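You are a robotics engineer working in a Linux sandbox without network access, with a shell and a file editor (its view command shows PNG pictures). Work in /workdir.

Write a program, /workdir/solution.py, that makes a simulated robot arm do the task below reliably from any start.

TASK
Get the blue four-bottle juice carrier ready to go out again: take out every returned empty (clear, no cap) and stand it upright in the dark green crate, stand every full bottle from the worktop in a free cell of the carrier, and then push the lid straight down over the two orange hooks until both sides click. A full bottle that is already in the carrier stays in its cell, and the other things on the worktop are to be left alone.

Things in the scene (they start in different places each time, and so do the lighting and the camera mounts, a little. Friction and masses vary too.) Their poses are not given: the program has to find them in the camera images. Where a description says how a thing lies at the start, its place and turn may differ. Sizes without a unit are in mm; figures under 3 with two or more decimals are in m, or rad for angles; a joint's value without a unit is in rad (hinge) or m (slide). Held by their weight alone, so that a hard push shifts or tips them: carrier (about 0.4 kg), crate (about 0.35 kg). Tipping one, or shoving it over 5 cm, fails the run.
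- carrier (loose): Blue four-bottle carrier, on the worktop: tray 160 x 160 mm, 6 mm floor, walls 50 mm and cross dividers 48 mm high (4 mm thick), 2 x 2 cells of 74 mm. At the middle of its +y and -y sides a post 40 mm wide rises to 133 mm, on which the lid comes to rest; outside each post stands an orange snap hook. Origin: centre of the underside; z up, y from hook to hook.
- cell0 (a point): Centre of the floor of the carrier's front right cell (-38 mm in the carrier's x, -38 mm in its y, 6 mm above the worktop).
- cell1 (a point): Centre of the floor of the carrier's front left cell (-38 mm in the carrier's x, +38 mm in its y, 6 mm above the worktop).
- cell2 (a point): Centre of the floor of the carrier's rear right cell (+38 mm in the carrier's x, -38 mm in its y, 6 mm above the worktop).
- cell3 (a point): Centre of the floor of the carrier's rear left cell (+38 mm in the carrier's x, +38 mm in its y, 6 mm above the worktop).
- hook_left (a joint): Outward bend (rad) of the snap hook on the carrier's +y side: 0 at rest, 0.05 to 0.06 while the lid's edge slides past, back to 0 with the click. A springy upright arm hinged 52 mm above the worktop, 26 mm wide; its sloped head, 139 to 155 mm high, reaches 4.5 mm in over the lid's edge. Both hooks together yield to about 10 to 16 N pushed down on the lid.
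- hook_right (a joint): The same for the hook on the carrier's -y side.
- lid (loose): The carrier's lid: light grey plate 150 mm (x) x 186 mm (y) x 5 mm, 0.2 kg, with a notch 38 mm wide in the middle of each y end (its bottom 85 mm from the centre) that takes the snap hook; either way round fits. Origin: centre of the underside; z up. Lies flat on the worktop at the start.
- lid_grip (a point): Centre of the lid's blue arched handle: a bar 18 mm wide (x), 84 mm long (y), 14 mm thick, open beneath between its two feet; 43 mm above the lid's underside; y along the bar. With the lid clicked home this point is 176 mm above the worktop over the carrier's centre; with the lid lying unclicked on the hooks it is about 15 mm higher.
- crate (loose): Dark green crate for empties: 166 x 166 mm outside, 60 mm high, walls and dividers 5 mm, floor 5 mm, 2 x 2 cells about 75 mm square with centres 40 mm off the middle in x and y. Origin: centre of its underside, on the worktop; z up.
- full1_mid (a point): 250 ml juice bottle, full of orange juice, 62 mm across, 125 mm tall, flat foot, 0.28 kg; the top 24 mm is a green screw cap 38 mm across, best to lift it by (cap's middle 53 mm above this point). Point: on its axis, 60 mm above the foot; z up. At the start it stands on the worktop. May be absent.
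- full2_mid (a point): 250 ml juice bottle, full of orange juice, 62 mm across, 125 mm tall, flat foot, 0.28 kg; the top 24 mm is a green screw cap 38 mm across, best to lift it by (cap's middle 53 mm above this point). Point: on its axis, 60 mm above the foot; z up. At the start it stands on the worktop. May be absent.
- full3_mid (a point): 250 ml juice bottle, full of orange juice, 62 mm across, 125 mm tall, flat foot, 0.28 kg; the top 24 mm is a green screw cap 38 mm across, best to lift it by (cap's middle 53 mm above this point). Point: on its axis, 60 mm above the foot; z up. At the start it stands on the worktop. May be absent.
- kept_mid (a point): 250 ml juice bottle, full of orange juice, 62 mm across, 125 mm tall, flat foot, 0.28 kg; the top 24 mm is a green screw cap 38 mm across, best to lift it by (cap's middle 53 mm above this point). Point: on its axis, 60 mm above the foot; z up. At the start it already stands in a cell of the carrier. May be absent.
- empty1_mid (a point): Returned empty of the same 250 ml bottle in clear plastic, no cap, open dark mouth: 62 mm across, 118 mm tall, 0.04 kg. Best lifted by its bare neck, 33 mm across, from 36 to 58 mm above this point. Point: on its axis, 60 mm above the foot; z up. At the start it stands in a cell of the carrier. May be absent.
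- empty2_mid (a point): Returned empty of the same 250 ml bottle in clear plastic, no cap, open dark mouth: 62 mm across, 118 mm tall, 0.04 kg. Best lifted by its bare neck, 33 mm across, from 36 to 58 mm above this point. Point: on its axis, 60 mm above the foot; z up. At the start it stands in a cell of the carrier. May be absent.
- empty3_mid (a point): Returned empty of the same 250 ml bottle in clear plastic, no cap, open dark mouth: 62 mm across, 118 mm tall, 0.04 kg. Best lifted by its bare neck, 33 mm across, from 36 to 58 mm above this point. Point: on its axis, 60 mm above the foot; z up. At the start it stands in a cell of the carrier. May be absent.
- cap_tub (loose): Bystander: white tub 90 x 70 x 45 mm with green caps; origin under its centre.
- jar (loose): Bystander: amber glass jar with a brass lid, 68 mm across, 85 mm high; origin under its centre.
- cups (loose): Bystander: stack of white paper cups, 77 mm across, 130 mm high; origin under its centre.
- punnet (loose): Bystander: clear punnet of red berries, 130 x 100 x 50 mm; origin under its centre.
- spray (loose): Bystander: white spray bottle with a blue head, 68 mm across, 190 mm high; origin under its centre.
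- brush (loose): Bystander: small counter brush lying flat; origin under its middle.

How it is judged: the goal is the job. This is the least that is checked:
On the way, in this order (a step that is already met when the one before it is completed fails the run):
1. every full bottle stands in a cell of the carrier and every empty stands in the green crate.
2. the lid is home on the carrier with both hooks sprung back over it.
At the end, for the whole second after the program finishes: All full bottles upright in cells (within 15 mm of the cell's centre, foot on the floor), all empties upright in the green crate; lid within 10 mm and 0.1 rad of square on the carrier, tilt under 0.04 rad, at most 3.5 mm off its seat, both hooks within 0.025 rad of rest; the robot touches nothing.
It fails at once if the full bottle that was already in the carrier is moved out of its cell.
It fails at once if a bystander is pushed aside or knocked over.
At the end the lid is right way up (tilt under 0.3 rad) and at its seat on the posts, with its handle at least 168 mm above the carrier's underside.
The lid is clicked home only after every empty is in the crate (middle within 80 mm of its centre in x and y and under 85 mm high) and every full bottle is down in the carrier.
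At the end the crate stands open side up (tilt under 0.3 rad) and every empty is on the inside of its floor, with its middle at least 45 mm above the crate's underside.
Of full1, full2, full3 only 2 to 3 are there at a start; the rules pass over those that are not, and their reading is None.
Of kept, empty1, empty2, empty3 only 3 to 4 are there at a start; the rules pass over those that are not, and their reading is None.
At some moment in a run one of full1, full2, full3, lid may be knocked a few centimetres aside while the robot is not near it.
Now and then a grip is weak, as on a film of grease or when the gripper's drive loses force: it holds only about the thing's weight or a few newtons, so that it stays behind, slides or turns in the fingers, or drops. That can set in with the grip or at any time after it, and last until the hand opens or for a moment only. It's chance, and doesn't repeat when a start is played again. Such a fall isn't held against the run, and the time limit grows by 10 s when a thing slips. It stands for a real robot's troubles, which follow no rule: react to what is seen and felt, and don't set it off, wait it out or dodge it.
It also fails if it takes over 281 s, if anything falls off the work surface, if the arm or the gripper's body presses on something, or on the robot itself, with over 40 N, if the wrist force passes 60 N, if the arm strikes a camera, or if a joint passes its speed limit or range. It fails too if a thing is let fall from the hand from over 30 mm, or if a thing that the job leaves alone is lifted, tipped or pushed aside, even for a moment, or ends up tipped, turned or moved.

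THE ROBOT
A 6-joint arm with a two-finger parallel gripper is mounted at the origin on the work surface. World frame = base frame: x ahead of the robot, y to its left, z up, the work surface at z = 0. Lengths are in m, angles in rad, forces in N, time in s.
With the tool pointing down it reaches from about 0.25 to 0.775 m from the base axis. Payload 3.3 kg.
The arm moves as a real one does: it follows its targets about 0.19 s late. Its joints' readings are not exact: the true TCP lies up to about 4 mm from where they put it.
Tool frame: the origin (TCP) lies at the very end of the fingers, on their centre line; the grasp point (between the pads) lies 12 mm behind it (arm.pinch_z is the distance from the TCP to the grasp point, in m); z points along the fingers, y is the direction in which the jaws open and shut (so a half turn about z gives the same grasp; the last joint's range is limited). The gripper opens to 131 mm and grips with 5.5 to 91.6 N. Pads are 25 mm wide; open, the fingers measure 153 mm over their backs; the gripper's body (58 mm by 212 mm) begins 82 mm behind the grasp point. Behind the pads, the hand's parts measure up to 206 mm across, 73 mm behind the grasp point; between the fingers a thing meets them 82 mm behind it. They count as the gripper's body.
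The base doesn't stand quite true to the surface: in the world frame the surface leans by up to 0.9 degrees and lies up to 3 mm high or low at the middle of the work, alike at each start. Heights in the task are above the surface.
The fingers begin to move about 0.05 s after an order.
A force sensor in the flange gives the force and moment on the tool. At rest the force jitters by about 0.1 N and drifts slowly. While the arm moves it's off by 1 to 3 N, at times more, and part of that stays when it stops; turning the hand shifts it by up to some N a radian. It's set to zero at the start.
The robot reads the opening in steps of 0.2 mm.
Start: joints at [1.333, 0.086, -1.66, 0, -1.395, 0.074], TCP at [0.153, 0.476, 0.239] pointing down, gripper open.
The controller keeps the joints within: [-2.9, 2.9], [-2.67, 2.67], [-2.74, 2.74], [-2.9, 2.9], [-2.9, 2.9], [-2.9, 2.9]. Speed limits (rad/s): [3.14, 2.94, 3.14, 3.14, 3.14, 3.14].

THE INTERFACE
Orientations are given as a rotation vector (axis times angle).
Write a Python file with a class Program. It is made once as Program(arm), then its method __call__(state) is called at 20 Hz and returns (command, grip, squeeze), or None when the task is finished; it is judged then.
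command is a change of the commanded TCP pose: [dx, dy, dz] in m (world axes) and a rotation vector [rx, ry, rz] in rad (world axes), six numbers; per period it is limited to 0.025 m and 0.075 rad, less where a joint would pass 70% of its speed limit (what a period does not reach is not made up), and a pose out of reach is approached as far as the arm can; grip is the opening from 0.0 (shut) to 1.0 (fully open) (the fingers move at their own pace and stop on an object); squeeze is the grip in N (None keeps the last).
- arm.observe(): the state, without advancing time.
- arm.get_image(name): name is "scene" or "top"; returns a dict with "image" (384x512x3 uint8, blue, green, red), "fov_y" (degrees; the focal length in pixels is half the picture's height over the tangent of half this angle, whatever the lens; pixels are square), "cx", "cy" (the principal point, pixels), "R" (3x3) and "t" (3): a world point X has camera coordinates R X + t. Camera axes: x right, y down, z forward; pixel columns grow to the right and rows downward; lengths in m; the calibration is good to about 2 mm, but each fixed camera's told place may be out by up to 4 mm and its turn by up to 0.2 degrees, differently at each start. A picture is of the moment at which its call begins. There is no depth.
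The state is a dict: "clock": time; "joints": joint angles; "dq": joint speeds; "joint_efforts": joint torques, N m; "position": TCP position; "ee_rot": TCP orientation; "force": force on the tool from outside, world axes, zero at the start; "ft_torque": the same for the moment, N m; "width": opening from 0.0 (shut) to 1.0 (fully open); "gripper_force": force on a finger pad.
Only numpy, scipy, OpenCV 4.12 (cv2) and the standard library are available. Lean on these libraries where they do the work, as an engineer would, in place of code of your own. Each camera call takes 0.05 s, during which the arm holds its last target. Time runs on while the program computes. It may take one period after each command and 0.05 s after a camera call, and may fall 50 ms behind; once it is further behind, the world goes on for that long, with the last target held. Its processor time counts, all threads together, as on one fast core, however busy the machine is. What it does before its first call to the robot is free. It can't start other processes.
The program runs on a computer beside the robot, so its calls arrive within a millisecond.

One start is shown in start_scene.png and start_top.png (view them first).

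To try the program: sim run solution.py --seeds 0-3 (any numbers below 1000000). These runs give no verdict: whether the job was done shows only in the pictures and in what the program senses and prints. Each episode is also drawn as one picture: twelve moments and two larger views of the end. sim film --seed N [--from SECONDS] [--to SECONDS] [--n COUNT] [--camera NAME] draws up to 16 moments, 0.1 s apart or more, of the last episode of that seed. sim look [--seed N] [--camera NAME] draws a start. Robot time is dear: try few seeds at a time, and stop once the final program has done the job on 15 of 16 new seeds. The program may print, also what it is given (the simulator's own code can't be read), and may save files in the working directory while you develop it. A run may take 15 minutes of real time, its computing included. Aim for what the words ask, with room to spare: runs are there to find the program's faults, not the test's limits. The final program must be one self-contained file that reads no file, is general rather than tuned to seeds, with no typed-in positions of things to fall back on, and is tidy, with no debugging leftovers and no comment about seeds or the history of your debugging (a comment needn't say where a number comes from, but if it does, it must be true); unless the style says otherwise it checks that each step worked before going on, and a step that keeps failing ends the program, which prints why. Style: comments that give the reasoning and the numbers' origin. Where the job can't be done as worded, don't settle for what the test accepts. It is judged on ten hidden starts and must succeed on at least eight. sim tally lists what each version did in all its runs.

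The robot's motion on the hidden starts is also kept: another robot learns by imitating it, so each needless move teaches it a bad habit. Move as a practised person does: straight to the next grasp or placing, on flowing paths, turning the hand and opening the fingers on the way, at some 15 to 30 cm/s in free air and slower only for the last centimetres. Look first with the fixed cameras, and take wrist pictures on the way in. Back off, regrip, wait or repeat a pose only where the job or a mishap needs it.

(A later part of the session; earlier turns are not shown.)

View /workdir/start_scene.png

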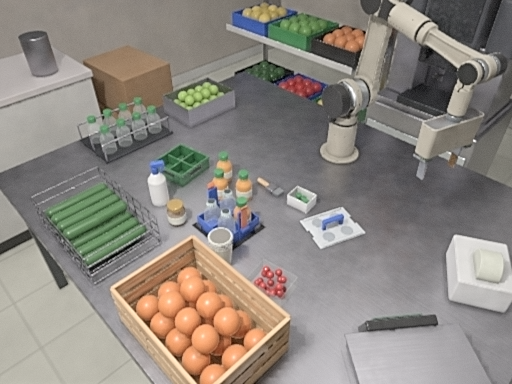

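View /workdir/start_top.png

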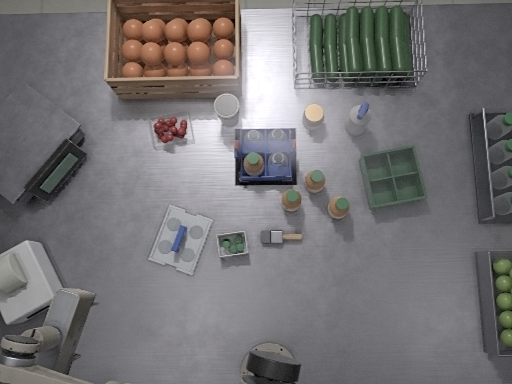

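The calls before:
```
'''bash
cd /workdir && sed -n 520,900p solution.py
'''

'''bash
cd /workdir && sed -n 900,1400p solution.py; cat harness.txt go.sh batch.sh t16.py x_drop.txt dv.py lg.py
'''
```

```text

    @property
    def marks(self):
        return "blue", box(self.origin, self.axes, [0.0], np.linspace(-0.035, 0.035, 6), [0.045])


def find_tray(view, colour, edges):
    fits = []
    for patch in view.blobs(colour > 0.08, 0.045, 600)[:2]:
        centre = cv2.minAreaRect(patch.astype(np.float32))[0]
        rough = [fit(view, edges, [*centre, yaw], 0.018, 0.09, rounds=1) for yaw in np.radians(np.arange(-40, 41, 10))]
        fits.append(fit(view, edges, best(rough), 0.006, 0.04))
    return best(fits, TRAY_SCORE)


def find_carrier(view):
    pose = find_tray(view, view.blue, CARRIER_EDGES)
    if pose is not None:  # the tray is square; the orange hooks tell which way it stands
        heads = np.array([[0.0, 0.087], [0.0, -0.087]])
        orange = [view.sample(view.orange, at(place(pose, heads @ turn(a)), 0.148)).min() for a in (0, np.pi / 2)]
        pose[2] += np.pi / 2 * np.argmax(orange)
    return pose


def blue_bars(view):
    """Flat poses, y along each, of the small blue patches, taken at the height of the lid's handle."""
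    poses = []
    for patch in view.blobs(view.blue > 0.07, 0.04, 25, 600):
        across = np.linalg.eigh(np.cov(patch.T))[1][:, 0]
        poses.append(np.array([*patch.mean(axis=0), np.arctan2(across[1], across[0])]))
    return poses


def find_lid(view):
    """Flat pose of the lid, taken to lie on the worktop."""
    return best([fit(view, LID_EDGES, bar, 0.012, 0.12) for bar in blue_bars(view)], LID_SCORE)


def find_lid_in_space(top, scene):
    """The lid wherever it rests: the top camera gives a line of sight, the other the height."""
    def score(origin, axes, moves):
        return sum(edge_scores(view, LID_EDGES, origin, axes, moves) for view in (top, scene)) / 2

    nudges = np.random.default_rng(0).normal(size=(60, 6)) * np.repeat([0.003, 0.06], 3)
    fits = []
    for tilts in (np.zeros((1, 2)), np.vstack([ring(0.25, 6), ring(0.5, 10)])):
        for bar in blue_bars(top):
            rough = []
            for height in np.arange(0.04, 0.21, 0.008):
                handle = at(top.regauge(bar, 0.04, height), height)
                for tilt in tilts:
                    axes = yawed(bar[2]) @ rotation([*tilt, 0.0])
                    origin = handle - 0.04 * axes[:, 2]
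                    rough.append(((origin, axes), score(origin, axes, nudges).max()))
            fits += [fit_in_space(score, *pose, np.repeat([0.003, 0.06], 3))
                     for pose, _ in sorted(rough, key=lambda found: found[1])[-2:]]
        if best(fits, LID_SCORE + 0.15):  # clearly found lying about level
            break
    pose = best(fits, LID_SCORE)
    if pose is None:
        return None
    lid = Lid(*pose)
    return Lid.flat(fit(top, LID_EDGES, [*lid.xy, lid.yaw], 0.004, 0.03)[0]) if lid.on_worktop else lid


def find_caps(view):
    """Plan positions of the full bottles in plain view, taken to stand on the worktop."""
    caps = []
    for patch in view.blobs(view.green > 0.08, CAP_MIDDLE, 45, 260):
        square = patch.mean(axis=0) + grid(*[np.linspace(-0.03, 0.03, 31)] * 2)
        green = view.sample(view.greenness, at(square, CAP_MIDDLE))
        weight = np.clip(green / max(np.percentile(green, 90), 1.0) * 2.5 - 0.75, 1e-9, 1)
        xy = np.average(square.reshape(-1, 2), axis=0, weights=weight.ravel())
        # Juice round the near side tells a bottle from the loose caps in the tub.
        juice = np.mean(view.sample(view.orange, at(xy + ring(0.024), 0.085)) > 0.06)
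        if juice > 0.3 and view.sees(xy, CAP_MIDDLE, 0.03):
            caps.append(xy)
    return caps


def find_mouth(view, xy, floor):
    """Plan position of an upright empty near xy, by its dark mouth in a pale ring."""
    pose = best([fit(view, MOUTH_EDGES, [*xy, 0.0], 0.010, height=floor)], MOUTH_SCORE)
    return None if pose is None else pose[:2]


def find_stray(views, firsts, full, taken):
    """A bottle in any attitude where none was at the start, from the top and scene pictures.

    taken marks the pixels of the top picture that are accounted for.
    """
    def score(middles, axes):
        return sum(bottle_scores(view, first, middles, axes, full) for view, first in zip(views, firsts)) / 2

    def moved_score(middle, frame, moves):
        return score(middle + moves[:, :3], rotation(moves[:, 3:]) @ frame[:, 2])

    # From above, try every heading wherever there are edges that were not there before.
    top, first_top = views[0], firsts[0]
    fresh = np.linalg.norm(top.slopes, axis=2) - np.linalg.norm(first_top.slopes, axis=2) > 0.015
    likely = (cv2.blur(np.float32(fresh & (taken == 0)), (25, 25)) > 0.06) & (taken == 0)
    if full:
        likely &= cv2.dilate(top.orange, np.ones((15, 15))) > 0.06
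    spots = [xy for xy in top.lift(np.argwhere(likely[::2, ::2])[:, ::-1] * 2, BOTTLE_RADIUS) if in_work_area(xy)]
    if not spots:
        return None
    spots = at(spots, BOTTLE_RADIUS)
    headings = np.c_[ring(1.0), np.zeros(24)]
    attitudes = np.vstack([headings * np.cos(rise) + UP * np.sin(rise) for rise in np.linspace(-1.5, 1.5, 11)])
    promise = np.max([bottle_scores(top, first_top, spots, heading, full) for heading in headings], axis=0)
    fits = []
    for _ in range(12):
        spot = spots[promise.argmax()]
        promise[dist(spots, spot) < 0.02] = 0
        # Lying on the worktop is the likeliest rest and gets a head start.
        heading = headings[score(spot, headings).argmax()]
        pose, value = fit_in_space(moved_score, spot, aligning(UP, heading), [0.005, 0.005, 0, 0, 0, 0.15])
        fits.append((pose, value + 0.03))
        # Otherwise slide along the top camera's line of sight, trying every attitude.
        rough = []
        for height in np.arange(BOTTLE_RADIUS, 0.14, 0.008):
            middle = at(top.regauge(spot, BOTTLE_RADIUS, height), height)
            scores = score(middle, attitudes)
            rough.append(((middle, aligning(UP, attitudes[scores.argmax()])), scores.max()))
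        fits.append(fit_in_space(moved_score, *best(rough), np.repeat([0.005, 0.15], 3)))
    pose = best(fits, STRAY_SCORE)
    return None if pose is None else Stray(full, pose[0], pose[1][:, 2])


class HandEye:
    """Where the top camera sees things, less where the joints would read them.

    Modelled as a shift, a roll and a change of scale, fitted to sightings of the hand.
    """

    # The camera may be out by 4 mm and by 0.2 degrees at 1.5 m, and the TCP by 4 mm.
    PRIOR = np.diag(1 / np.array([0.005, 0.005, 0.002, 0.002]) ** 2)

    def __init__(self):
        self.sightings = []
        self.error = np.zeros(4)

    @staticmethod
    def effect(xy):
        return np.array([[1.0, 0.0, -xy[1], xy[0] - 0.5], [0.0, 1.0, xy[0] - 0.5, xy[1]]])

    def offset(self, point):
        return np.r_[self.effect(point) @ self.error, 0.0]

    def to_arm(self, point):
        return point - self.offset(point)

    def to_camera(self, point):
        return point + self.offset(point)

    def sight(self, view, tcp, axes):
        frame = yawed(jaw_yaw(axes) - np.pi / 2)
        shell = HAND_SHELL.copy()
        # On the side facing the camera the silhouette is the shell's lower edge.
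        facing = np.sum(shell[:, 3:] * ((view.eye - tcp) @ frame - shell[:, :3])[:, :2], axis=1) > 0
        shell[facing, 2] = HAND_SHELL_BOTTOM
        # The shell is beige, its top and most of the background grey; brightness can step either way.
        edges = [(HAND_TOP, "warmth", 1, 4), (shell, "warmth", -1, 4), (HAND_TOP, "luma", 0, 15), (shell, "luma", 0, 15)]
        edges = view.visible(edges, tcp, frame, view.mask(arm_solids(tcp, axes)[2:]))
        if edges is None:
            return
        moves = flat_moves(0.016, count=33)
        scores = edge_scores(view, edges, tcp, frame, moves)
        # The spread of the near-best shifts says in which direction this sighting is sure.
        weights = np.exp((scores - scores.max()) / 0.012)
        shift = np.average(moves[:, :2], axis=0, weights=weights)
        cover = np.cov(moves[:, :2].T, aweights=weights, ddof=0) + np.eye(2) * 0.001 ** 2
        self.sightings.append((self.effect(tcp), shift, np.linalg.inv(cover)))
        effects, shifts, trust = (np.array(column) for column in zip(*self.sightings))
        weights = np.ones(len(shifts))
        for _ in range(4):  # reweighted least squares, so that a false sighting counts for little
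            gain = np.einsum("n,nia,nij->naj", weights, effects, trust)
            self.error = np.linalg.solve(self.PRIOR + np.einsum("naj,njb->ab", gain, effects),
                                         np.einsum("naj,nj->a", gain, shifts))
            misses = shifts - effects @ self.error
            weights = 1 / (1 + np.einsum("ni,nij,nj->n", misses, trust, misses) / 4)


# ---------------------------------------------------------------- what is where

class World:
    """The things on the worktop, in the top camera's coordinates.  What the hand holds is left out."""

    def __init__(self, top, scene):
        carrier, crate, lid = find_carrier(top), find_tray(top, top.green, CRATE_EDGES), find_lid(top)
        for name, pose in (("carrier", carrier), ("crate", crate), ("lid", lid)):
            if pose is None:
                raise GiveUp(f"cannot find the {name}")
        self.carrier = Tray(carrier, CARRIER_EDGES, 0.0385, 0.006, 0.050)
        self.crate = Tray(crate, CRATE_EDGES, 0.040, 0.005, 0.060)
        self.trays = self.carrier, self.crate
        self.lid = Lid.flat(lid)
        self.sprays = [top.regauge(bar, 0.04, SPRAY_TOP - 0.015) for bar in blue_bars(top)
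                       if dist(bar, lid) > 0.05 and dist(bar, carrier) > 0.13]
        self.bottles = self.upright_bottles(top)
        self.stock = {full: self.count(full) for full in (True, False)}
        # The pixel shift that makes the scene camera agree with the top one.
        shifts = [scene.project(at(fit(scene, edges, pose, 0.025)[0], 0.0)) - scene.project(at(pose, 0.0))
                  for edges, pose in ((CARRIER_EDGES, carrier), (CRATE_EDGES, crate), (LID_EDGES, lid))]
        self.scene_shift = np.median(shifts, axis=0)
        scene.centre += self.scene_shift
        self.first_views = top, scene
        self.surveyed_scene = scene

    def count(self, full):
        return sum(bottle.full == full for bottle in self.bottles)

    def missing(self):
        """The kinds of bottle (full or not) of which one is not accounted for."""
        return [full for full in (True, False) if self.count(full) < self.stock[full]]

    def home(self, bottle):
        return self.carrier if bottle.full else self.crate

    def lid_on_carrier(self):
        """Square over the hooks, whether clicked or not."""
        lid, pose = self.lid, self.carrier.pose
        return (lid is not None and dist(lid.xy, pose) < 0.012 and abs(half_turn(lid.yaw - pose[2])) < 0.08
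                and lid.height > LID_SEAT - 0.008)

    def lid_is_home(self):
        """Seated, rather than lying 15 mm higher on the hooks or clicked on one side (0.09 rad)."""
        return self.lid_on_carrier() and self.lid.height < LID_SEAT + 0.005 and self.lid.tilt < 0.045

    # ---- keeping it up to date

    def upright_bottles(self, top):
        bottles = [Bottle(True, xy) for xy in find_caps(top)]
        for tray in self.trays:
            for cell, centre in enumerate(tray.cells):
                capped = next((bottle for bottle in bottles if dist(bottle.xy, centre) < 0.014), None)
                if capped:
                    capped.xy = top.regauge(capped.xy, CAP_MIDDLE, CAP_MIDDLE + tray.floor)
                    capped.tray, capped.cell = tray, cell
                elif top.sees(centre, 0.124, 0.025) and (xy := find_mouth(top, centre, tray.floor)) is not None:
                    bottles.append(Bottle(False, xy, tray, cell))
        return bottles

    def refit_trays(self, top, span):
        for tray in self.trays:
            edges = top.visible(tray.edges, at(tray.pose, 0.0), yawed(tray.pose[2]))
            if edges and (pose := best([fit(top, edges, tray.pose, span, 5 * span)], TRAY_SCORE)) is not None:
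                tray.pose = pose

    def survey(self, top, scene):
        """Find anew all that is in view; what is not is taken to be where it was."""
        self.surveyed_scene = scene
        if self.lid is None or not self.lid.on_worktop:
            self.lid = find_lid_in_space(top, scene)
        elif top.sees(self.lid.xy, 0.04, 0.07):
            pose = find_lid(top)
            self.lid = None if pose is None else Lid.flat(pose)
        if self.lid and not self.lid.on_worktop:
            top.hidden |= top.mask([box(self.lid.origin, self.lid.axes, (-0.078, 0.078), (-0.096, 0.096), (0.0, 0.005))])
        self.refit_trays(top, 0.015)

        def known(bottle, others):
            return any(dist(bottle.xy, other.xy) < 0.012 and bottle.full == other.full for other in others)

        def stands(bottle):
            """From above, a lying bottle's cap can pass for a standing one's; not from the side."""
            colour, points = bottle.marks
            return np.mean(scene.sample(getattr(scene, colour), points + bottle.floor * UP) > 0.08) > 0.6

        seen = [b for b in self.upright_bottles(top) if not b.full or known(b, self.bottles) or stands(b)]
        for bottle in self.bottles:
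            if known(bottle, seen):
                continue
            if not bottle.full and not bottle.tray and (xy := find_mouth(top, bottle.xy, 0.0)) is not None:
                seen.append(Bottle(False, xy))
            elif not top.sees(bottle.xy, CAP_MIDDLE + bottle.floor, 0.035):
                seen.append(bottle)
        self.bottles = seen

    def track(self, top):
        """Follow the full bottles and the lid, any of which may be knocked aside."""
        caps = find_caps(top)
        fulls = [bottle for bottle in self.bottles if bottle.full]
        newcomers = [xy for xy in caps if all(dist(xy, bottle.xy) > 0.012 for bottle in fulls)]
        for bottle in fulls:
            found = [xy for xy in caps if dist(xy, bottle.xy) <= 0.012]
            if not found and top.sees(bottle.xy, CAP_MIDDLE + bottle.floor, 0.04):
                found = [xy for xy in newcomers if dist(xy, bottle.xy) < 0.11 and not bottle.tray]
                if not found:
                    raise Mishap("a full bottle is not where it should be", bottle.xy)
            if found and not bottle.tray:
                bottle.xy = found[0]
        lid = self.lid
        if lid and lid.on_worktop and top.sees(lid.xy, 0.04, 0.07):
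            pose, score = fit(top, LID_EDGES, [*lid.xy, lid.yaw], 0.003, 0.02, rounds=2)
            pose = pose if score > LID_SCORE else find_lid(top)
            if pose is not None:
                lid.origin, lid.axes = at(pose, 0.0), yawed(pose[2])

    def has_left(self, thing, scene):
        """Whether the scene camera, which saw a thing's colour in its place before, no longer does."""
        colour, points = thing.marks
        before, now = (view.sample(getattr(view, colour), points) for view in (self.surveyed_scene, scene))
        telling = (before > 0.12) & (scene.sample(scene.hidden, points) == 0)
        return np.count_nonzero(telling & (now < before / 3)) >= 3

    def accounted_for(self, top):
        """Pixels of the top picture that show the arm, standing bottles or the lid."""
        solids = [np.vstack([at(bottle.xy + ring(0.028), z) for z in (0.02, 0.1)]) for bottle in self.bottles]
        if self.lid:
            solids.append(box(self.lid.origin, self.lid.axes, (-0.06, 0.06), (-0.08, 0.08), (0.0, 0.005)))
        return top.hidden | top.mask(solids)

    # ---- room to move

    def tall_things(self):
        """Columns (x, y, radius, top) round the hooks with their posts, the spray and the lid."""
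        posts = place(self.carrier.pose, grid([-0.012, 0.0, 0.012], [-0.084, 0.084]).reshape(-1, 2))
        columns = [(*xy, 0.009, HOOK_TOP) for xy in posts] + [(*xy, 0.045, SPRAY_TOP) for xy in self.sprays]
        if self.lid:
            columns.append((*self.lid.xy, 0.09, self.lid.height + max(0.05, LID_RADIUS * np.sin(self.lid.tilt))))
        return np.array(columns)

    def obstacles(self, besides=None):
        """Columns round all that is known to stand on the worktop."""
        columns = [self.tall_things()]
        for bottle in self.bottles:
            if bottle is not besides:
                columns += [(*bottle.xy, 0.021, CLUTTER_TOP), (*bottle.xy, BOTTLE_RADIUS, 0.085)]
        walls = grid([-0.08, 0.0, 0.08], np.linspace(-0.08, 0.08, 11)).reshape(-1, 2)
        for tray in self.trays:
            columns += [(*xy, 0.004, tray.rim) for xy in place(tray.pose, np.vstack([walls, walls[:, ::-1]]))]
        return np.vstack(columns)

    def skyline(self, xy, radius):
        """Height to stay above at each point, for a thing of this radius."""
        columns = self.tall_things()
        near = dist(xy[:, None], columns) < columns[:, 2] + radius + 0.01
        return np.maximum(near * columns[:, 3], CLUTTER_TOP).max(axis=1) + HEADROOM

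    def bare_spot(self, top):
        """The plainest patch of worktop on an arc near the base, where a leaning hand has room."""
        spots = np.vstack([ring(radius, 60) for radius in (0.29, 0.33)])
        spots = spots[spots[:, 0] > 0.1]
        patches = at(spots[:, None] + np.vstack([ring(radius) for radius in np.linspace(0.01, 0.1, 10)]), 0.02)

        def busy(view):
            return np.linalg.norm(view.sample(view.slopes, patches), axis=2) > 0.05

        clutter = np.where(top.sample(top.hidden, patches) > 0, busy(self.first_views[0]), busy(top)).mean(axis=1)
        room = np.minimum(dist(spots[:, None], self.obstacles()).min(axis=1), 0.2)
        return spots[np.argmin(3 * clutter - room + 0.02 * np.abs(spots[:, 1]))]

    def next_transfer(self, start):
        """First (bottle, cell) of the order of work with the shortest way round, ending at the lid."""
        cells = {tray: [tuple(xy) for xy in tray.cells] for tray in self.trays}

        def search(here, todo, free):
            if not todo:
                return math.dist(here, self.lid.xy), None
            options = [(math.inf, None)]
            for bottle in todo:
                tray, xy = self.home(bottle), tuple(bottle.xy)
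                ways = [(math.dist(xy, cells[tray][cell]), cell) for owner, cell in free if owner is tray]
                if ways:
                    way, cell = min(ways)
                    rest, _ = search(cells[tray][cell], [other for other in todo if other is not bottle],
                                     free - {(tray, cell)} | {(bottle.tray, bottle.cell)})
                    options.append((math.dist(here, xy) + way + rest, (bottle, cell)))
            return min(options, key=lambda option: option[0])

        todo = [bottle for bottle in self.bottles if bottle.tray is not self.home(bottle)]
        free = {(tray, cell) for tray in self.trays for cell in range(4)} - {(b.tray, b.cell) for b in self.bottles}
        length, transfer = search(tuple(start[:2]), todo, free)
        if length == math.inf:
            raise GiveUp("there are more bottles than free cells")
        return transfer


def crowding(obstacles, tcp, axes, opening):
    """By how much the open fingers, the hand and the wrist lack a 12 mm gap to the obstacles."""
```

```text
    """By how much the open fingers, the hand and the wrist lack a 12 mm gap to the obstacles."""
    sides = np.outer([-1, 1], [opening / 2, opening / 2 + 0.011]).ravel()
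    points = np.vstack([box(tcp, axes, (-0.0125, 0.0125), sides, (0.0, -0.03, -0.06)),
                        box(tcp, axes, (-0.03, 0.03), np.linspace(-0.106, 0.106, 9), (-0.085, -0.14, -0.2)),
                        box(tcp, axes, (-0.04, 0.04), (-0.04, 0.04), (-0.27, -WRIST_LENGTH))])
    near = obstacles[obstacles[:, 3] > points[:, 2].min() - 0.012]
    gaps = np.maximum(dist(points[:, None], near) - near[:, 2], points[:, 2:] - near[:, 3])
    return 0.012 - gaps.min(initial=0.012)


@dataclass
class Hold:
    """Where a held bottle's foot is and where its axis points, in the hand's frame."""
    foot: np.ndarray
    axis: np.ndarray

    def pose(self, foot, axes):
        """The TCP pose, with these axes, that brings the foot to a point."""
        return foot - axes @ self.foot, axes


# ---------------------------------------------------------------- paths

def line(start, goal):
    return np.linspace(start, goal, int(np.linalg.norm(goal - start) / 0.002) + 2)


def arch(start, goal, floor):
    """Up, over and down in one curve, as low as floor(xy) allows once 4 mm away from either end."""
    length = dist(start, goal)
    run, rise = min(length / 2, 0.08), 0.05
    along = np.linspace(0, 1, 200)
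    xy = start[:2] + along[:, None] * (goal - start)[:2]
    from_end = np.minimum(along, 1 - along) * length
    need = np.where(from_end > 0.004, floor(xy), 0.0)
    sag = rise * (1 - np.sqrt(np.minimum(from_end / max(run, 1e-6), 1))) ** 2  # of the rounded corners
    top = np.max(need + sag * (need > np.where(along < 0.5, start[2], goal[2])))
    corners = [np.r_[end[:2], max(top, end[2])] for end in (start, goal)]
    t = np.linspace(0, 1, 50)[:, None]
    halves = []
    for end, corner, other in zip((start, goal), corners, corners[::-1]):
        foot = corner - UP * min(rise, corner[2] - end[2])
        head = corner + (other - corner) * run / max(length, 1e-6)
        halves.append(np.vstack([line(end, foot), (1 - t) ** 2 * foot + 2 * t * (1 - t) * corner + t ** 2 * head]))
    return np.vstack([halves[0], line(halves[0][-1], halves[1][-1]), halves[1][::-1]])


class Path:
    """A curve timed for speed, acceleration and joint limits.

    The hand turns on the way across, or all along if `across` is false.  `slow` lists
    (length, speed) limits for the end of the curve.
    """

    def __init__(self, points, axes, goal_axes, slow=(), across=True):
        swing = Rotation.from_matrix(goal_axes @ axes.T).as_rotvec()
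        steps = np.linalg.norm(np.diff(points, axis=0), axis=1)
        share = np.r_[0, np.cumsum((dist(points[1:], points[:-1]) if across else steps) + 1e-7)]
        share /= share[-1]
        share = share * share * (3 - 2 * share)
        # One measure of progress for both: at cruising speed the hand turns at TURN_RATE.
        turns = np.diff(share) * np.linalg.norm(swing) * CRUISE / TURN_RATE
        progress = np.r_[0, np.cumsum(np.hypot(steps, turns) + 1e-9)]
        s, ds = np.linspace(0, progress[-1], int(progress[-1] / 0.0015) + 5, retstep=True)
        self.points = np.stack([np.interp(s, progress, column) for column in points.T], axis=1)
        self.frames = rotation(np.interp(s, progress, share)[:, None] * swing) @ axes
        self.to_go = np.interp(s, progress, steps.sum() - np.r_[0, np.cumsum(steps)])
        joints = joint_angles(self.points, self.frames)
        self.feasible = within_range(joints)
        curvature = np.linalg.norm(np.gradient(np.gradient(self.points, ds, axis=0), ds, axis=0), axis=1)
        joint_rate = np.abs(np.gradient(joints, ds, axis=0)).max(axis=1)
        speed = np.minimum(np.sqrt(1.0 / (curvature + 1e-6)),  # 1 m/s^2 sideways
                           1.25 / (joint_rate + 1e-6))         # rad/s, so that no step is cut short
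        for last, most in [(np.inf, CRUISE), *slow]:
            speed = np.where(self.to_go < last, np.minimum(speed, most), speed)
        speed[[0, -1]] = 0.0
        ramp = 2 * ACCELERATION * s
        speed = np.sqrt(np.maximum(np.minimum(np.minimum.accumulate(speed ** 2 - ramp) + ramp,
                                              np.minimum.accumulate((speed ** 2 + ramp)[::-1])[::-1] - ramp), 0))
        self.times = np.r_[0, np.cumsum(2 * ds / (speed[1:] + speed[:-1]))]
        self.duration = self.times[-1] + 0.15

    def time_at(self, to_go):
        return np.interp(to_go, self.to_go[::-1], self.times[::-1])

    def pose(self, time):
        """Averaged over 0.15 s, because a jerk makes the joints lag unequally and the TCP swerve."""
        index = np.interp(time - np.linspace(0, 0.15, 7), self.times, np.arange(len(self.times))).mean()
        low = min(int(index), len(self.points) - 2)
        blend = np.array([low + 1 - index, index - low])
        axes = Rotation.from_matrix(np.tensordot(blend, self.frames[low:low + 2], 1)).as_matrix()
        return blend @ self.points[low:low + 2], axes


# ---------------------------------------------------------------- the arm's basic moves

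class Mover:
    """Moves, grips and pictures.  Poses given to it are in the top camera's coordinates."""

    def __init__(self, arm):
        self.arm = arm
        self.hand_eye = HandEye()
        self.world = None
        self.state = None
        self.lifts = []                  # the last readings of the upward force
        self.target = self.axes = None   # the commanded pose, as the joints read it
        self.opening, self.squeeze = FULL_OPENING, EMPTY_SQUEEZE
        self.held_width = None           # of what is carried
        self.lift_off = None             # TCP height above which that has left its support

    def sense(self, state):
        self.state = state
        self.lifts = self.lifts[-15:] + [state["force"][2]]

    @property
    def width(self):
        return self.state["width"] * FULL_OPENING

    @property
    def here(self):
        return self.hand_eye.to_camera(self.target)

    def adopt_pose(self):
        self.target = np.array(self.state["position"])
        self.axes = rotation(self.state["ee_rot"])

    # ---- pictures

    def view(self, camera):
        """A picture with the arm masked out.  One from above is also a sighting of the hand."""
        state = self.arm.observe()
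        shift = self.world.scene_shift if self.world and camera == "scene" else (0.0, 0.0)
        view = View(self.arm.get_image(camera), shift)
        view.tcp, view.axes = state["position"], rotation(state["ee_rot"])
        if camera == "top" and view.axes[2, 2] < -0.999:
            self.hand_eye.sight(view, view.tcp, view.axes)
        view.hidden = view.mask(arm_solids(self.hand_eye.to_camera(view.tcp), view.axes))
        return view

    # ---- paths

    def over(self, poses, radius=0.05, hang=0.0, slow=()):
        """The quickest arch to one of the poses, for something that hangs below the fingertips."""
        paths = []
        for goal, axes in poses:
            reach = radius if min(self.axes[2, 2], axes[2, 2], key=abs) < -0.98 else 0.2  # a leaning hand is wide
            points = arch(self.target, self.hand_eye.to_arm(goal),
                          lambda xy: surface(xy) + self.world.skyline(xy, reach) + hang)
            nearest = min(0.26, *np.hypot(*points[[0, -1], :2].T))  # keep off the base
            points[:, :2] *= np.maximum(nearest / np.hypot(*points[:, :2].T), 1.0)[:, None]
            paths.append(Path(points, self.axes, axes, slow))
        paths = [path for path in paths if path.feasible]
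        if not paths:
            raise GiveUp(f"cannot reach {np.round(goal, 2)}")
        return min(paths, key=lambda path: path.duration)

    def straight(self, points, axes, slow=()):
        """Straight lines through points given as the joints read them."""
        corners = [self.target, *points]
        return Path(np.vstack([line(a, b) for a, b in zip(corners, corners[1:])]), self.axes, axes, slow, across=False)

    def follow(self, path, aim=None, watch=None, looks=(), limit=None, let_go=None, tolerance=0.003):
        """Run a path and wait for the arm to arrive.

        The end is bent towards aim(); watch() is called with each length in `looks` to go.  An
        upward force over `limit` on the way down stops the arm, and opens the fingers to `let_go`.
        """
        look_times = sorted(path.time_at(to_go) for to_go in looks if to_go < path.to_go[0] - 0.02)
        time, bend, rest, looked = 0.0, np.zeros(3), None, False
        while time < path.duration or (time < path.duration + 0.6
                                       and np.linalg.norm(self.state["position"] - self.target) > tolerance):
            # A picture takes a period with the target held, so the steps on both sides are longer.
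            look = bool(look_times) and time >= look_times[0] and not looked
            time += PERIOD * (1.5 if look or looked else 1.0)
            point, axes = path.pose(time)
            if aim:
                bend += np.clip(aim() - path.points[-1] - bend, -0.0015, 0.0015)
            yield from self.step(point + bend, axes)
            if limit and dist(point, path.points[-1]) < 0.006:
                rest = np.median(self.lifts) if rest is None else rest  # the sensor's zero wanders
                if self.lifts[-1] - rest > limit:
                    if let_go:
                        self.held_width, self.opening = None, let_go
                    yield from self.rush(np.r_[self.target[:2], self.state["position"][2]])
                    raise Blocked("met something on the way down")
            looked = look
            if look:
                look_times.pop(0)
                watch()

    def rush(self, point):
        """Put the target at a point as fast as commands allow, to call off a move under way."""
        while (length := np.linalg.norm(point - self.target)) > 1e-6:
            yield from self.step(self.target + (point - self.target) * min(0.02 / length, 1.0), self.axes)

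    def hold(self, periods):
        for _ in range(periods):
            yield from self.step(self.target, self.axes)

    def step(self, point, axes):
        """One period: command a pose, then check the grip on what is carried."""
        change = np.r_[point - self.target, Rotation.from_matrix(axes @ self.axes.T).as_rotvec()]
        self.target, self.axes = point, axes
        yield change, self.opening / FULL_OPENING, self.squeeze
        if self.held_width and self.width < self.held_width - 0.005:
            raise Mishap("it slipped out of the fingers")
        if self.held_width and self.lift_off is not None:
            if self.state["position"][2] > self.lift_off:
                self.lift_off = None
            elif self.state["gripper_force"] < 0.88 * self.squeeze:
                raise WeakGrip("the grip has gone weak")

    # ---- fingers

    def grip(self, width, squeeze):
        """Close on something of this width.  The wait for the fingers is used for a picture."""
        self.opening, self.squeeze = 0.0, squeeze
        yield from self.hold(1)
        self.view("top")
        for _ in range(15):
            before = self.width
            yield from self.hold(1)
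            if abs(self.width - before) < 0.0005 and (self.state["gripper_force"] > 2.0 or self.width < 0.005):
                break
        if abs(self.width - width) > 0.006:
            raise Mishap("the fingers did not close on it")
        self.held_width, self.lift_off = width, None

    def release(self, opening):
        """Open the fingers; returns the picture from above taken meanwhile."""
        self.held_width, self.opening = None, opening
        yield from self.hold(1)
        top = self.view("top")
        for _ in range(10):
            if self.width > opening - 0.012:
                return top
            yield from self.hold(1)
        raise Mishap("the fingers did not open")

    def carry(self, path, **how):
        """Follow a path with something just gripped.  A grip felt to fail before lift-off is taken anew."""
        start, axes, width = self.target, self.axes, self.held_width
        for retry in (True, True, False):
            self.lift_off = self.state["position"][2] + 0.0015 if retry else None
            try:
                return (yield from self.follow(path, **how))
            except WeakGrip as mishap:
                print(f"{self.state['clock']:.1f} s: {mishap}")
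                self.held_width, self.opening = None, width + 0.014
                yield from self.rush(start)
                yield from self.hold(5)
                yield from self.follow(self.straight([start], axes))
                yield from self.grip(width, self.squeeze)


# ---------------------------------------------------------------- the job

class Program(Mover):
    def __init__(self, arm):
        super().__init__(arm)
        self.steps = self.run()
        self.last_top = None

    def __call__(self, state):
        self.sense(state)
        return next(self.steps, None)

    def run(self):
        self.adopt_pose()
        try:
            self.world = World(self.view("top"), self.view("scene"))
            yield from self.work()
            print("done: the bottles are exchanged and the lid is seen to be home")
        except GiveUp as reason:
            print("giving up:", reason)

    def work(self):
        world, stray = self.world, None
        for _ in range(MAX_ROUNDS):
            site = None
            try:
                if stray:
                    yield from self.stand_up(stray)
                else:
                    while transfer := world.next_transfer(self.target):
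                        yield from self.move_bottle(*transfer)
                    yield from self.close_carrier()
            except Mishap as mishap:
                print(f"{self.state['clock']:.1f} s: {mishap}")
                site = mishap.site
            stray = yield from self.look_again(self.here if site is None else site)
            if world.lid_is_home():
                if stray or world.next_transfer(self.target):
                    raise GiveUp("the lid is on, but a bottle is out of place")
                return
        raise GiveUp("too many mishaps")

    # ---- bottles

    def move_bottle(self, bottle, cell):
        world = self.world
        tray = world.home(bottle)
        # A bottle gripped off centre stays off centre.  If the hand does not turn while carrying
        # it, what is left of the camera's error cancels between the pick and the cell.
        axes = self.roomy_axes(bottle, bottle.xy, tray.cells[cell])
        yield from self.reach(bottle, lambda: at(bottle.xy, bottle.floor + BOTTLE_GRIP), axes, BOTTLE_OPENING)
        world.bottles.remove(bottle)
        yield from self.grip(*((0.038, FULL_SQUEEZE) if bottle.full else (0.033, EMPTY_SQUEEZE)))
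        spot = tray.cells[cell]
        foot = at(spot, tray.floor + 0.001)
< truncated lines 311-327 >
...    raise Mishap("set it down, to look at the cell and grip it anew")
            goal, axes = hold.pose(foot, aligning(self.axes @ hold.axis, UP) @ self.axes)
            goal = self.hand_eye.to_arm(goal)
            yield from self.follow(self.straight([np.r_[goal[:2], self.target[2]]], axes))
            path = self.straight([goal], axes, slow)
        world.bottles.append(Bottle(bottle.full, spot, tray, cell))
        world.track((yield from self.release(BOTTLE_OPENING)))

    def roomy_axes(self, bottle, *spots):
        """The least turn of the hand that leaves it room at these spots, the first foremost."""
        now, obstacles = jaw_yaw(self.axes), self.world.obstacles(besides=bottle)
        found, least = None, np.inf
        for swing in sorted(np.linspace(-1.6, 1.6, 33), key=abs):
            if abs(swing) > least:
                break
            axes = hand_axes(now + swing)
            cost = abs(swing) + sum(weight * crowding(obstacles, at(xy, BOTTLE_GRIP + 0.003), axes, BOTTLE_OPENING)
                                    for weight, xy in zip((300, 100), spots))
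            if cost < least:
                found, least = axes, cost
        return found

    def inspect(self, full, hold):
        """Lift a held bottle past the scene camera, to see how it has turned about the jaws' axis."""
        swing, slide, aside = grid(np.linspace(-0.7, 0.7, 57), np.linspace(-0.002, 0.016, 4),
                                   [-0.003, 0.0, 0.003]).reshape(-1, 3).T
        pinch = -PINCH * UP
        axis = rotation(np.outer(swing, [0.0, 1.0, 0.0])) @ hold.axis
        feet = pinch - axis * (BOTTLE_GRIP + PINCH + slide)[:, None] + np.outer(aside, [1.0, 0.0, 0.0])
        scores = []

        def watch():
            scene = self.view("scene")
            middles = self.hand_eye.to_camera(scene.tcp) + (feet + BOTTLE_MIDDLE * axis) @ scene.axes.T
            scores.append(bottle_scores(scene, self.world.first_views[1], middles, axis @ scene.axes.T, full))

        # A clear bottle is faint, so several pictures against different backgrounds are added up.
        yield from self.follow(self.straight([self.target + 0.08 * UP], self.axes, [(np.inf, 0.1)]),
                               watch=watch, looks=(0.05, 0.03, 0.01))
        watch()
        found = np.sum(scores, axis=0).argmax()
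        return Hold(feet[found], axis[found])

    def stand_up(self, stray):
        """Stand a fallen bottle on a bare spot, by turning the hand about the jaws' axis.

        The hand can lean only so far each way, so a bottle that has to be taken from straight
        above is first laid on that spot, and there gripped anew from over its top.
        """
        along, tcp, axes = self.stray_grasp(stray)
        by_body = along < 0.08
        self.opening = BODY_OPENING if by_body else BOTTLE_OPENING - 0.006
        path = self.over([(tcp, axes) for axes in either_way(axes)], slow=[(0.06, 0.06), (0.035, 0.025)])
        yield from self.follow(path, limit=TOUCH_FORCE)
        yield from self.grip(*((2 * BOTTLE_RADIUS, FULL_SQUEEZE) if by_body else (0.0355, FIRM_SQUEEZE)))
        foot = stray.middle - BOTTLE_MIDDLE * stray.axis
        hold = Hold((foot - tcp) @ self.axes, stray.axis @ self.axes)
        spot = self.world.bare_spot(self.last_top)
        if -hold.axis[2] < np.cos(MAX_LEAN):
            hold = yield from self.lay_and_regrip(hold, spot)
        self.world.bottles.append(Bottle(stray.full, (yield from self.set_upright(hold, BODY_OPENING, spot))))

    def stray_grasp(self, stray):
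        """Where along a fallen bottle to grip it, and the hand's pose: jaws level, across its axis."""
        jaws, obstacles = unit(np.cross(stray.axis, UP) + 1e-9), self.world.obstacles()
        options = []
        for along in (0.060, 0.045, 0.030, 0.110):
            for lean in np.linspace(-0.8, 0.8, 9):
                axes = rotation(lean * jaws) @ hand_axes(np.arctan2(jaws[1], jaws[0]))
                tcp = stray.middle + (along - BOTTLE_MIDDLE) * stray.axis + PINCH * axes[:, 2]
                standing_lean = np.arccos(np.clip(-axes[:, 2] @ stray.axis, -1, 1))
                reachable = any(within_range(joint_angles(np.array([tcp, tcp + 0.2 * UP]), np.array([way, way])))
                                for way in either_way(axes))
                if reachable and standing_lean < np.pi / 2 + MAX_LEAN:
                    cost = (300 * crowding(obstacles, tcp, axes, BODY_OPENING if along < 0.08 else BOTTLE_OPENING - 0.006)
                            + 0.5 * abs(lean) + (standing_lean > MAX_LEAN) + 15 * abs(along - BOTTLE_MIDDLE))
                    options.append(((along, tcp, axes), -cost))
        grasp = best(options, -6.0)
        if grasp is None:
            raise GiveUp("no room to grip the fallen bottle")
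        return grasp

    def lay_and_regrip(self, hold, spot):
        axis = self.axes @ hold.axis
        level = aligning(axis, unit(axis * [1, 1, 0])) @ self.axes
        middle, poses = at(spot, BOTTLE_RADIUS), []
        for way in (-1, 1):  # across the line from the base, where the hand can lean both ways
            heading = np.r_[way * unit(spot)[::-1] * [-1, 1], 0.0]
            swing = np.arctan2(heading[1], heading[0]) - np.arctan2(axis[1], axis[0])
            poses.append(hold.pose(middle - BOTTLE_MIDDLE * heading, yawed(swing) @ level))
        yield from self.set_down(poses, BODY_OPENING)
        heading = self.axes @ hold.axis
        axes = aligning(self.axes[:, 2], -unit(heading + UP)) @ self.axes
        tcp = middle + PINCH * axes[:, 2]
        yield from self.follow(self.straight([self.hand_eye.to_arm(tcp)], axes), limit=TOUCH_FORCE)
        yield from self.grip(2 * BOTTLE_RADIUS, FULL_SQUEEZE)
        return Hold((middle - BOTTLE_MIDDLE * heading - tcp) @ axes, heading @ axes)

    def set_upright(self, hold, opening, spot=None):
        """Stand the held bottle on a bare spot, which is returned."""
        spot = self.world.bare_spot(self.view("top")) if spot is None else spot
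        upright = aligning(self.axes @ hold.axis, UP) @ self.axes
        obstacles = self.world.obstacles()
        poses = [hold.pose(at(spot, 0.0), yawed(swing) @ upright) for swing in np.linspace(-np.pi, np.pi, 16, endpoint=False)]
        gaps = [crowding(obstacles, *pose, opening) for pose in poses]
        yield from self.set_down([pose for pose, gap in zip(poses, gaps) if gap < min(gaps) + 0.002], opening)
        return spot

    def set_down(self, poses, opening):
        """Lower a bottle whose place in the hand is known only roughly until it touches, and let go."""
        path = self.over([(tcp - 0.008 * UP, axes) for tcp, axes in poses], 0.1, 0.12, [(0.035, 0.04), (0.016, 0.01)])
        try:
            yield from self.carry(path, limit=TOUCH_FORCE, let_go=opening)
        except Blocked:
            pass
        yield from self.release(opening)

    # ---- the lid

    def close_carrier(self):
        world = self.world
        lid, carrier, resting = world.lid, world.carrier, world.lid_on_carrier()
        yield from self.reach(lid, lambda: lid.origin + lid.axes[:, 2] * LID_GRIP, lid.axes @ hand_axes(0.0), LID_OPENING)
        world.lid = None
        yield from self.grip(0.018, FIRM_SQUEEZE)
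        # Aim below the seat, as the arm gives a little, and let the force say when to stop.  The
        # hooks yield softly, but the posts are a hard stop and are met at a creep.
        overshoot = 0.008
        goal = at(carrier.pose, LID_SEAT + LID_GRIP - overshoot)
        ride = HOOK_TOP - LID_SEAT + overshoot
        slow = [(ride + 0.016, 0.05), (ride, 0.03), (overshoot, 0.01)]
        yaw = jaw_yaw(self.axes)
        axes = hand_axes(yaw + half_turn(carrier.pose[2] - yaw))
        offsets = [self.hand_eye.offset(goal)]

        def watch():
            """The hooks catch the lid only within 3 to 4 mm, so see where it really is in the hand."""
            top = self.view("top")
            expected = top.tcp + offsets[0] - LID_GRIP * UP
            edges = top.visible(LID_EDGES[:2], expected, yawed(jaw_yaw(top.axes)))
            if edges:
                pose, score = fit(top, edges, [*expected[:2], jaw_yaw(top.axes)], 0.006, height=expected[2] - surface(expected))
                if score > LID_SCORE:
                    offsets.append(np.r_[pose[:2] - top.tcp[:2], 0.0])

        if resting:  # one side may have clicked, so it must not be lifted: centre it, then press
            end = goal - offsets[0]
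            yield from self.follow(self.straight([np.r_[end[:2], self.target[2]]], self.axes, [(np.inf, 0.02)]))
            path, looks = self.straight([end], axes, [(np.inf, 0.015)]), ()
        else:
            hang = LID_GRIP + LID_RADIUS * np.sin(lid.tilt)
            path, looks = self.over([(goal, way) for way in either_way(axes)], LID_RADIUS, hang, slow), (ride + 0.06, ride + 0.02)
        try:
            yield from self.carry(path, aim=lambda: goal - np.mean(offsets, axis=0), watch=watch, looks=looks,
                                  limit=SEAT_FORCE, let_go=LID_OPENING)
        except Blocked:
            pass
        yield from self.release(LID_OPENING)
        world.lid = Lid.flat(carrier.pose, LID_SEAT)

    # ---- reaching and looking

    def reach(self, thing, grasp, axes, opening):
        """Go to the grasp of a thing with open fingers, watching on the way that it stays put."""
        world, planned = self.world, grasp()
        self.opening = opening
        loose = thing is world.lid and thing.on_worktop or thing is not world.lid and thing.full
        _, marks = thing.marks

        def watch():
            top = world.first_views[0]
            covered = top.sample(top.mask(arm_solids(self.state["position"], self.axes)), marks).any()
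            if loose and covered:
                moved = world.has_left(thing, self.view("scene"))
            else:

# ---- development harness
import pickle as _pk, time as _tm
_Base = Program
class _Arm:
    def __init__(s, arm): s.a=arm; s.pics=[]; s.pinch_z=arm.pinch_z
    def observe(s): return s.a.observe()
    def get_image(s, n):
        st=s.a.observe(); c=s.a.get_image(n); s.pics.append((n,st,c)); return c
class Program(_Base):
    def __init__(s, arm):
        super().__init__(_Arm(arm)); s.log=[]; s.saved=0
    def __call__(s, st):
        t=_tm.process_time()
        try:
            _hook(s, st)
            r=super().__call__(st)
            if r is not None: r=_post(s,st,r)
        except Exception:
            import traceback; print(traceback.format_exc()); r=None
        s.log.append((st,s.target.copy(),s.opening,s.held_width,_tm.process_time()-t,s.hand_eye.error.copy()))
        if r is None or (np.linalg.norm(st['force'])>45 and not s.saved):
            s.saved=1
            if r is None:
                for n in ('top','scene'): s.arm.get_image(n)
                w=s.world
                if w and w.lid: print('lid',((w.lid.xy-w.carrier.pose[:2])@turn(w.carrier.pose[2])*1e3).round(1),'h %.1f tilt %.3f yaw %.3f'%(w.lid.height*1e3,w.lid.tilt,half_turn(w.lid.yaw-w.carrier.pose[2])),'stock',w.stock,'eye',(s.hand_eye.error*1e3).round(1),len(s.hand_eye.sightings))
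            _pk.dump((s.log,s.arm.pics),open('/workdir/logs/@TAG.pkl','wb'))
        return r
def _hook(s,st): pass
def _post(s,st,r): return r
#!/bin/bash
# go.sh seed [extra-file] [tag]
s=$1; tag=${3:-s$s}; mkdir -p logs dev
(cat solution.py; sed s/@TAG/$tag/ harness.txt; [ -n "$2" ] && cat $2) > dev/d_$tag.py
sim run dev/d_$tag.py --seeds $s > logs/$tag.txt 2>&1; grep -v '^1 run' logs/$tag.txt
#!/bin/bash
printf '%s\n' "$@" | xargs -P 4 -I{} sh -c './go.sh {} > /dev/null'
for s in "$@"; do grep -v -e '^1 run' -e drawn -e printed: logs/s$s.txt | sed 's/peaks (forces.*limit): //'; done
from solution import *
import pickle,time
np.set_printoptions(precision=3,suppress=True,linewidth=200)
log,pics=pickle.load(open('logs/s1.pkl','rb'))
for l in log[::250]: print(l[0]['joints'],joint_angles(l[0]['position'][None],rotation(l[0]['ee_rot'])[None]))
def V(p,shift=(0,0)):
    v=View(p[2],shift); v.hidden=v.mask(arm_solids(p[1]['position'],rotation(p[1]['ee_rot']))); return v
for t in ('d1','d6','d7','d12','e7','e9','e14','e15','s1','s4','s8'):
    log,pics=pickle.load(open('logs/%s.pkl'%t,'rb')); w=World(V(pics[0]),V(pics[1])); top,sc=V(pics[-2]),V(pics[-1],w.scene_shift)
    if t[0]!='d': w.lid=None
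    t0=time.time(); w.survey(top,sc); t1=time.time()
    print(t,'%.1fs'%(t1-t0),w.missing(),len(w.bottles),w.lid and (w.lid.origin,round(w.lid.tilt,2),w.lid_is_home()),w.bare_spot(top))
    for f in w.missing():
        S=find_stray((top,sc),w.first_views,f,w.accounted_for(top)); print('    %.1fs'%(time.time()-t1),S, S and [bottle_scores(v,u,S.middle[None],S.axis,f) for v,u in zip((top,sc),w.first_views)])
ims=[]
log,pics=pickle.load(open('logs/s7.pkl','rb'))
for p in pics[2:60:7]+[pics[-1]]:
    v=V(p); im=p[2]['image'].copy(); im[cv2.Canny(v.hidden,1,2)>0]=(0,0,255); ims.append(im)
cv2.imwrite('g.png',np.vstack([np.hstack(ims[i:i+3]) for i in (0,3,7)]))
_rng=np.random.default_rng(@R)
World.track=lambda *a:[]
def _work(s):
    w=s.world
    for b in [b for b in w.bottles if not b.full]+[None]:
        try:
            s.drop=None; s.frac=_rng.uniform(0.2,.9)
            if b is None: yield from s.close_carrier()
            else: yield from s.move_bottle(b,_rng.choice(list(w.free_cells(w.home(b)) or [0])))
        except Mishap as m: print('%.1f'%s.state['clock'],b and b.name,round(s.frac,2),m,s.target.round(2))
        s.held_width=None; s.opening=.06; s.drop=None
        yield from s.follow(s.over(np.array([.27,0,.3]),hand_axes(-.5),.05,0)); yield from s.hold(10)
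        s.arm.get_image('top'); s.arm.get_image('scene')
Program.work=_work
_carry=Program.carry
def _c(s,goal,*a,**k):
    s.drop=(goal,dist(goal,s.target)*(1-s.frac)); yield from _carry(s,goal,*a,**k)
Program.carry=_c
def _post(s,st,r):
    if s.held_width and st['position'][2]>.25 and len(s.log)%5==0: s.arm.get_image('scene')
    if getattr(s,'drop',None) and dist(st['position'],s.drop[0])<s.drop[1]:
        if s.held_width: s.held_width=1.0 if st['width']*.131>s.held_width+.01 else s.held_width
        return r[0],.5,r[2]
    return r
import pickle,cv2,numpy as np,sys
rows=[]
for t in sys.argv[1:]:
    log,pics=pickle.load(open('logs/%s.pkl'%t,'rb'))
    rows.append(np.hstack([cv2.resize(pics[-2][2]['image'][90:330,70:450],None,fx=2.4,fy=2.4,interpolation=2),cv2.resize(pics[-1][2]['image'][90:330,110:420],None,fx=2.4,fy=2.4,interpolation=2)]))
for j in range(0,len(rows),2): cv2.imwrite('g%d.png'%(j//2),np.vstack(rows[j:j+2]))
import pickle,sys,numpy as np
np.set_printoptions(precision=1,suppress=True,linewidth=200)
log,pics=pickle.load(open('logs/%s.pkl'%sys.argv[1],'rb')); a,b=map(float,sys.argv[2:4])
for st,p,o,h,cpu,e in log:
    if a<=st['clock']<=b: print('%.2f'%st['clock'],st['position']*1e3,p*1e3,st['force'],round(st['width']*131,1),round(st['gripper_force'],1),'cpu %.0f'%(cpu*1e3))
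```

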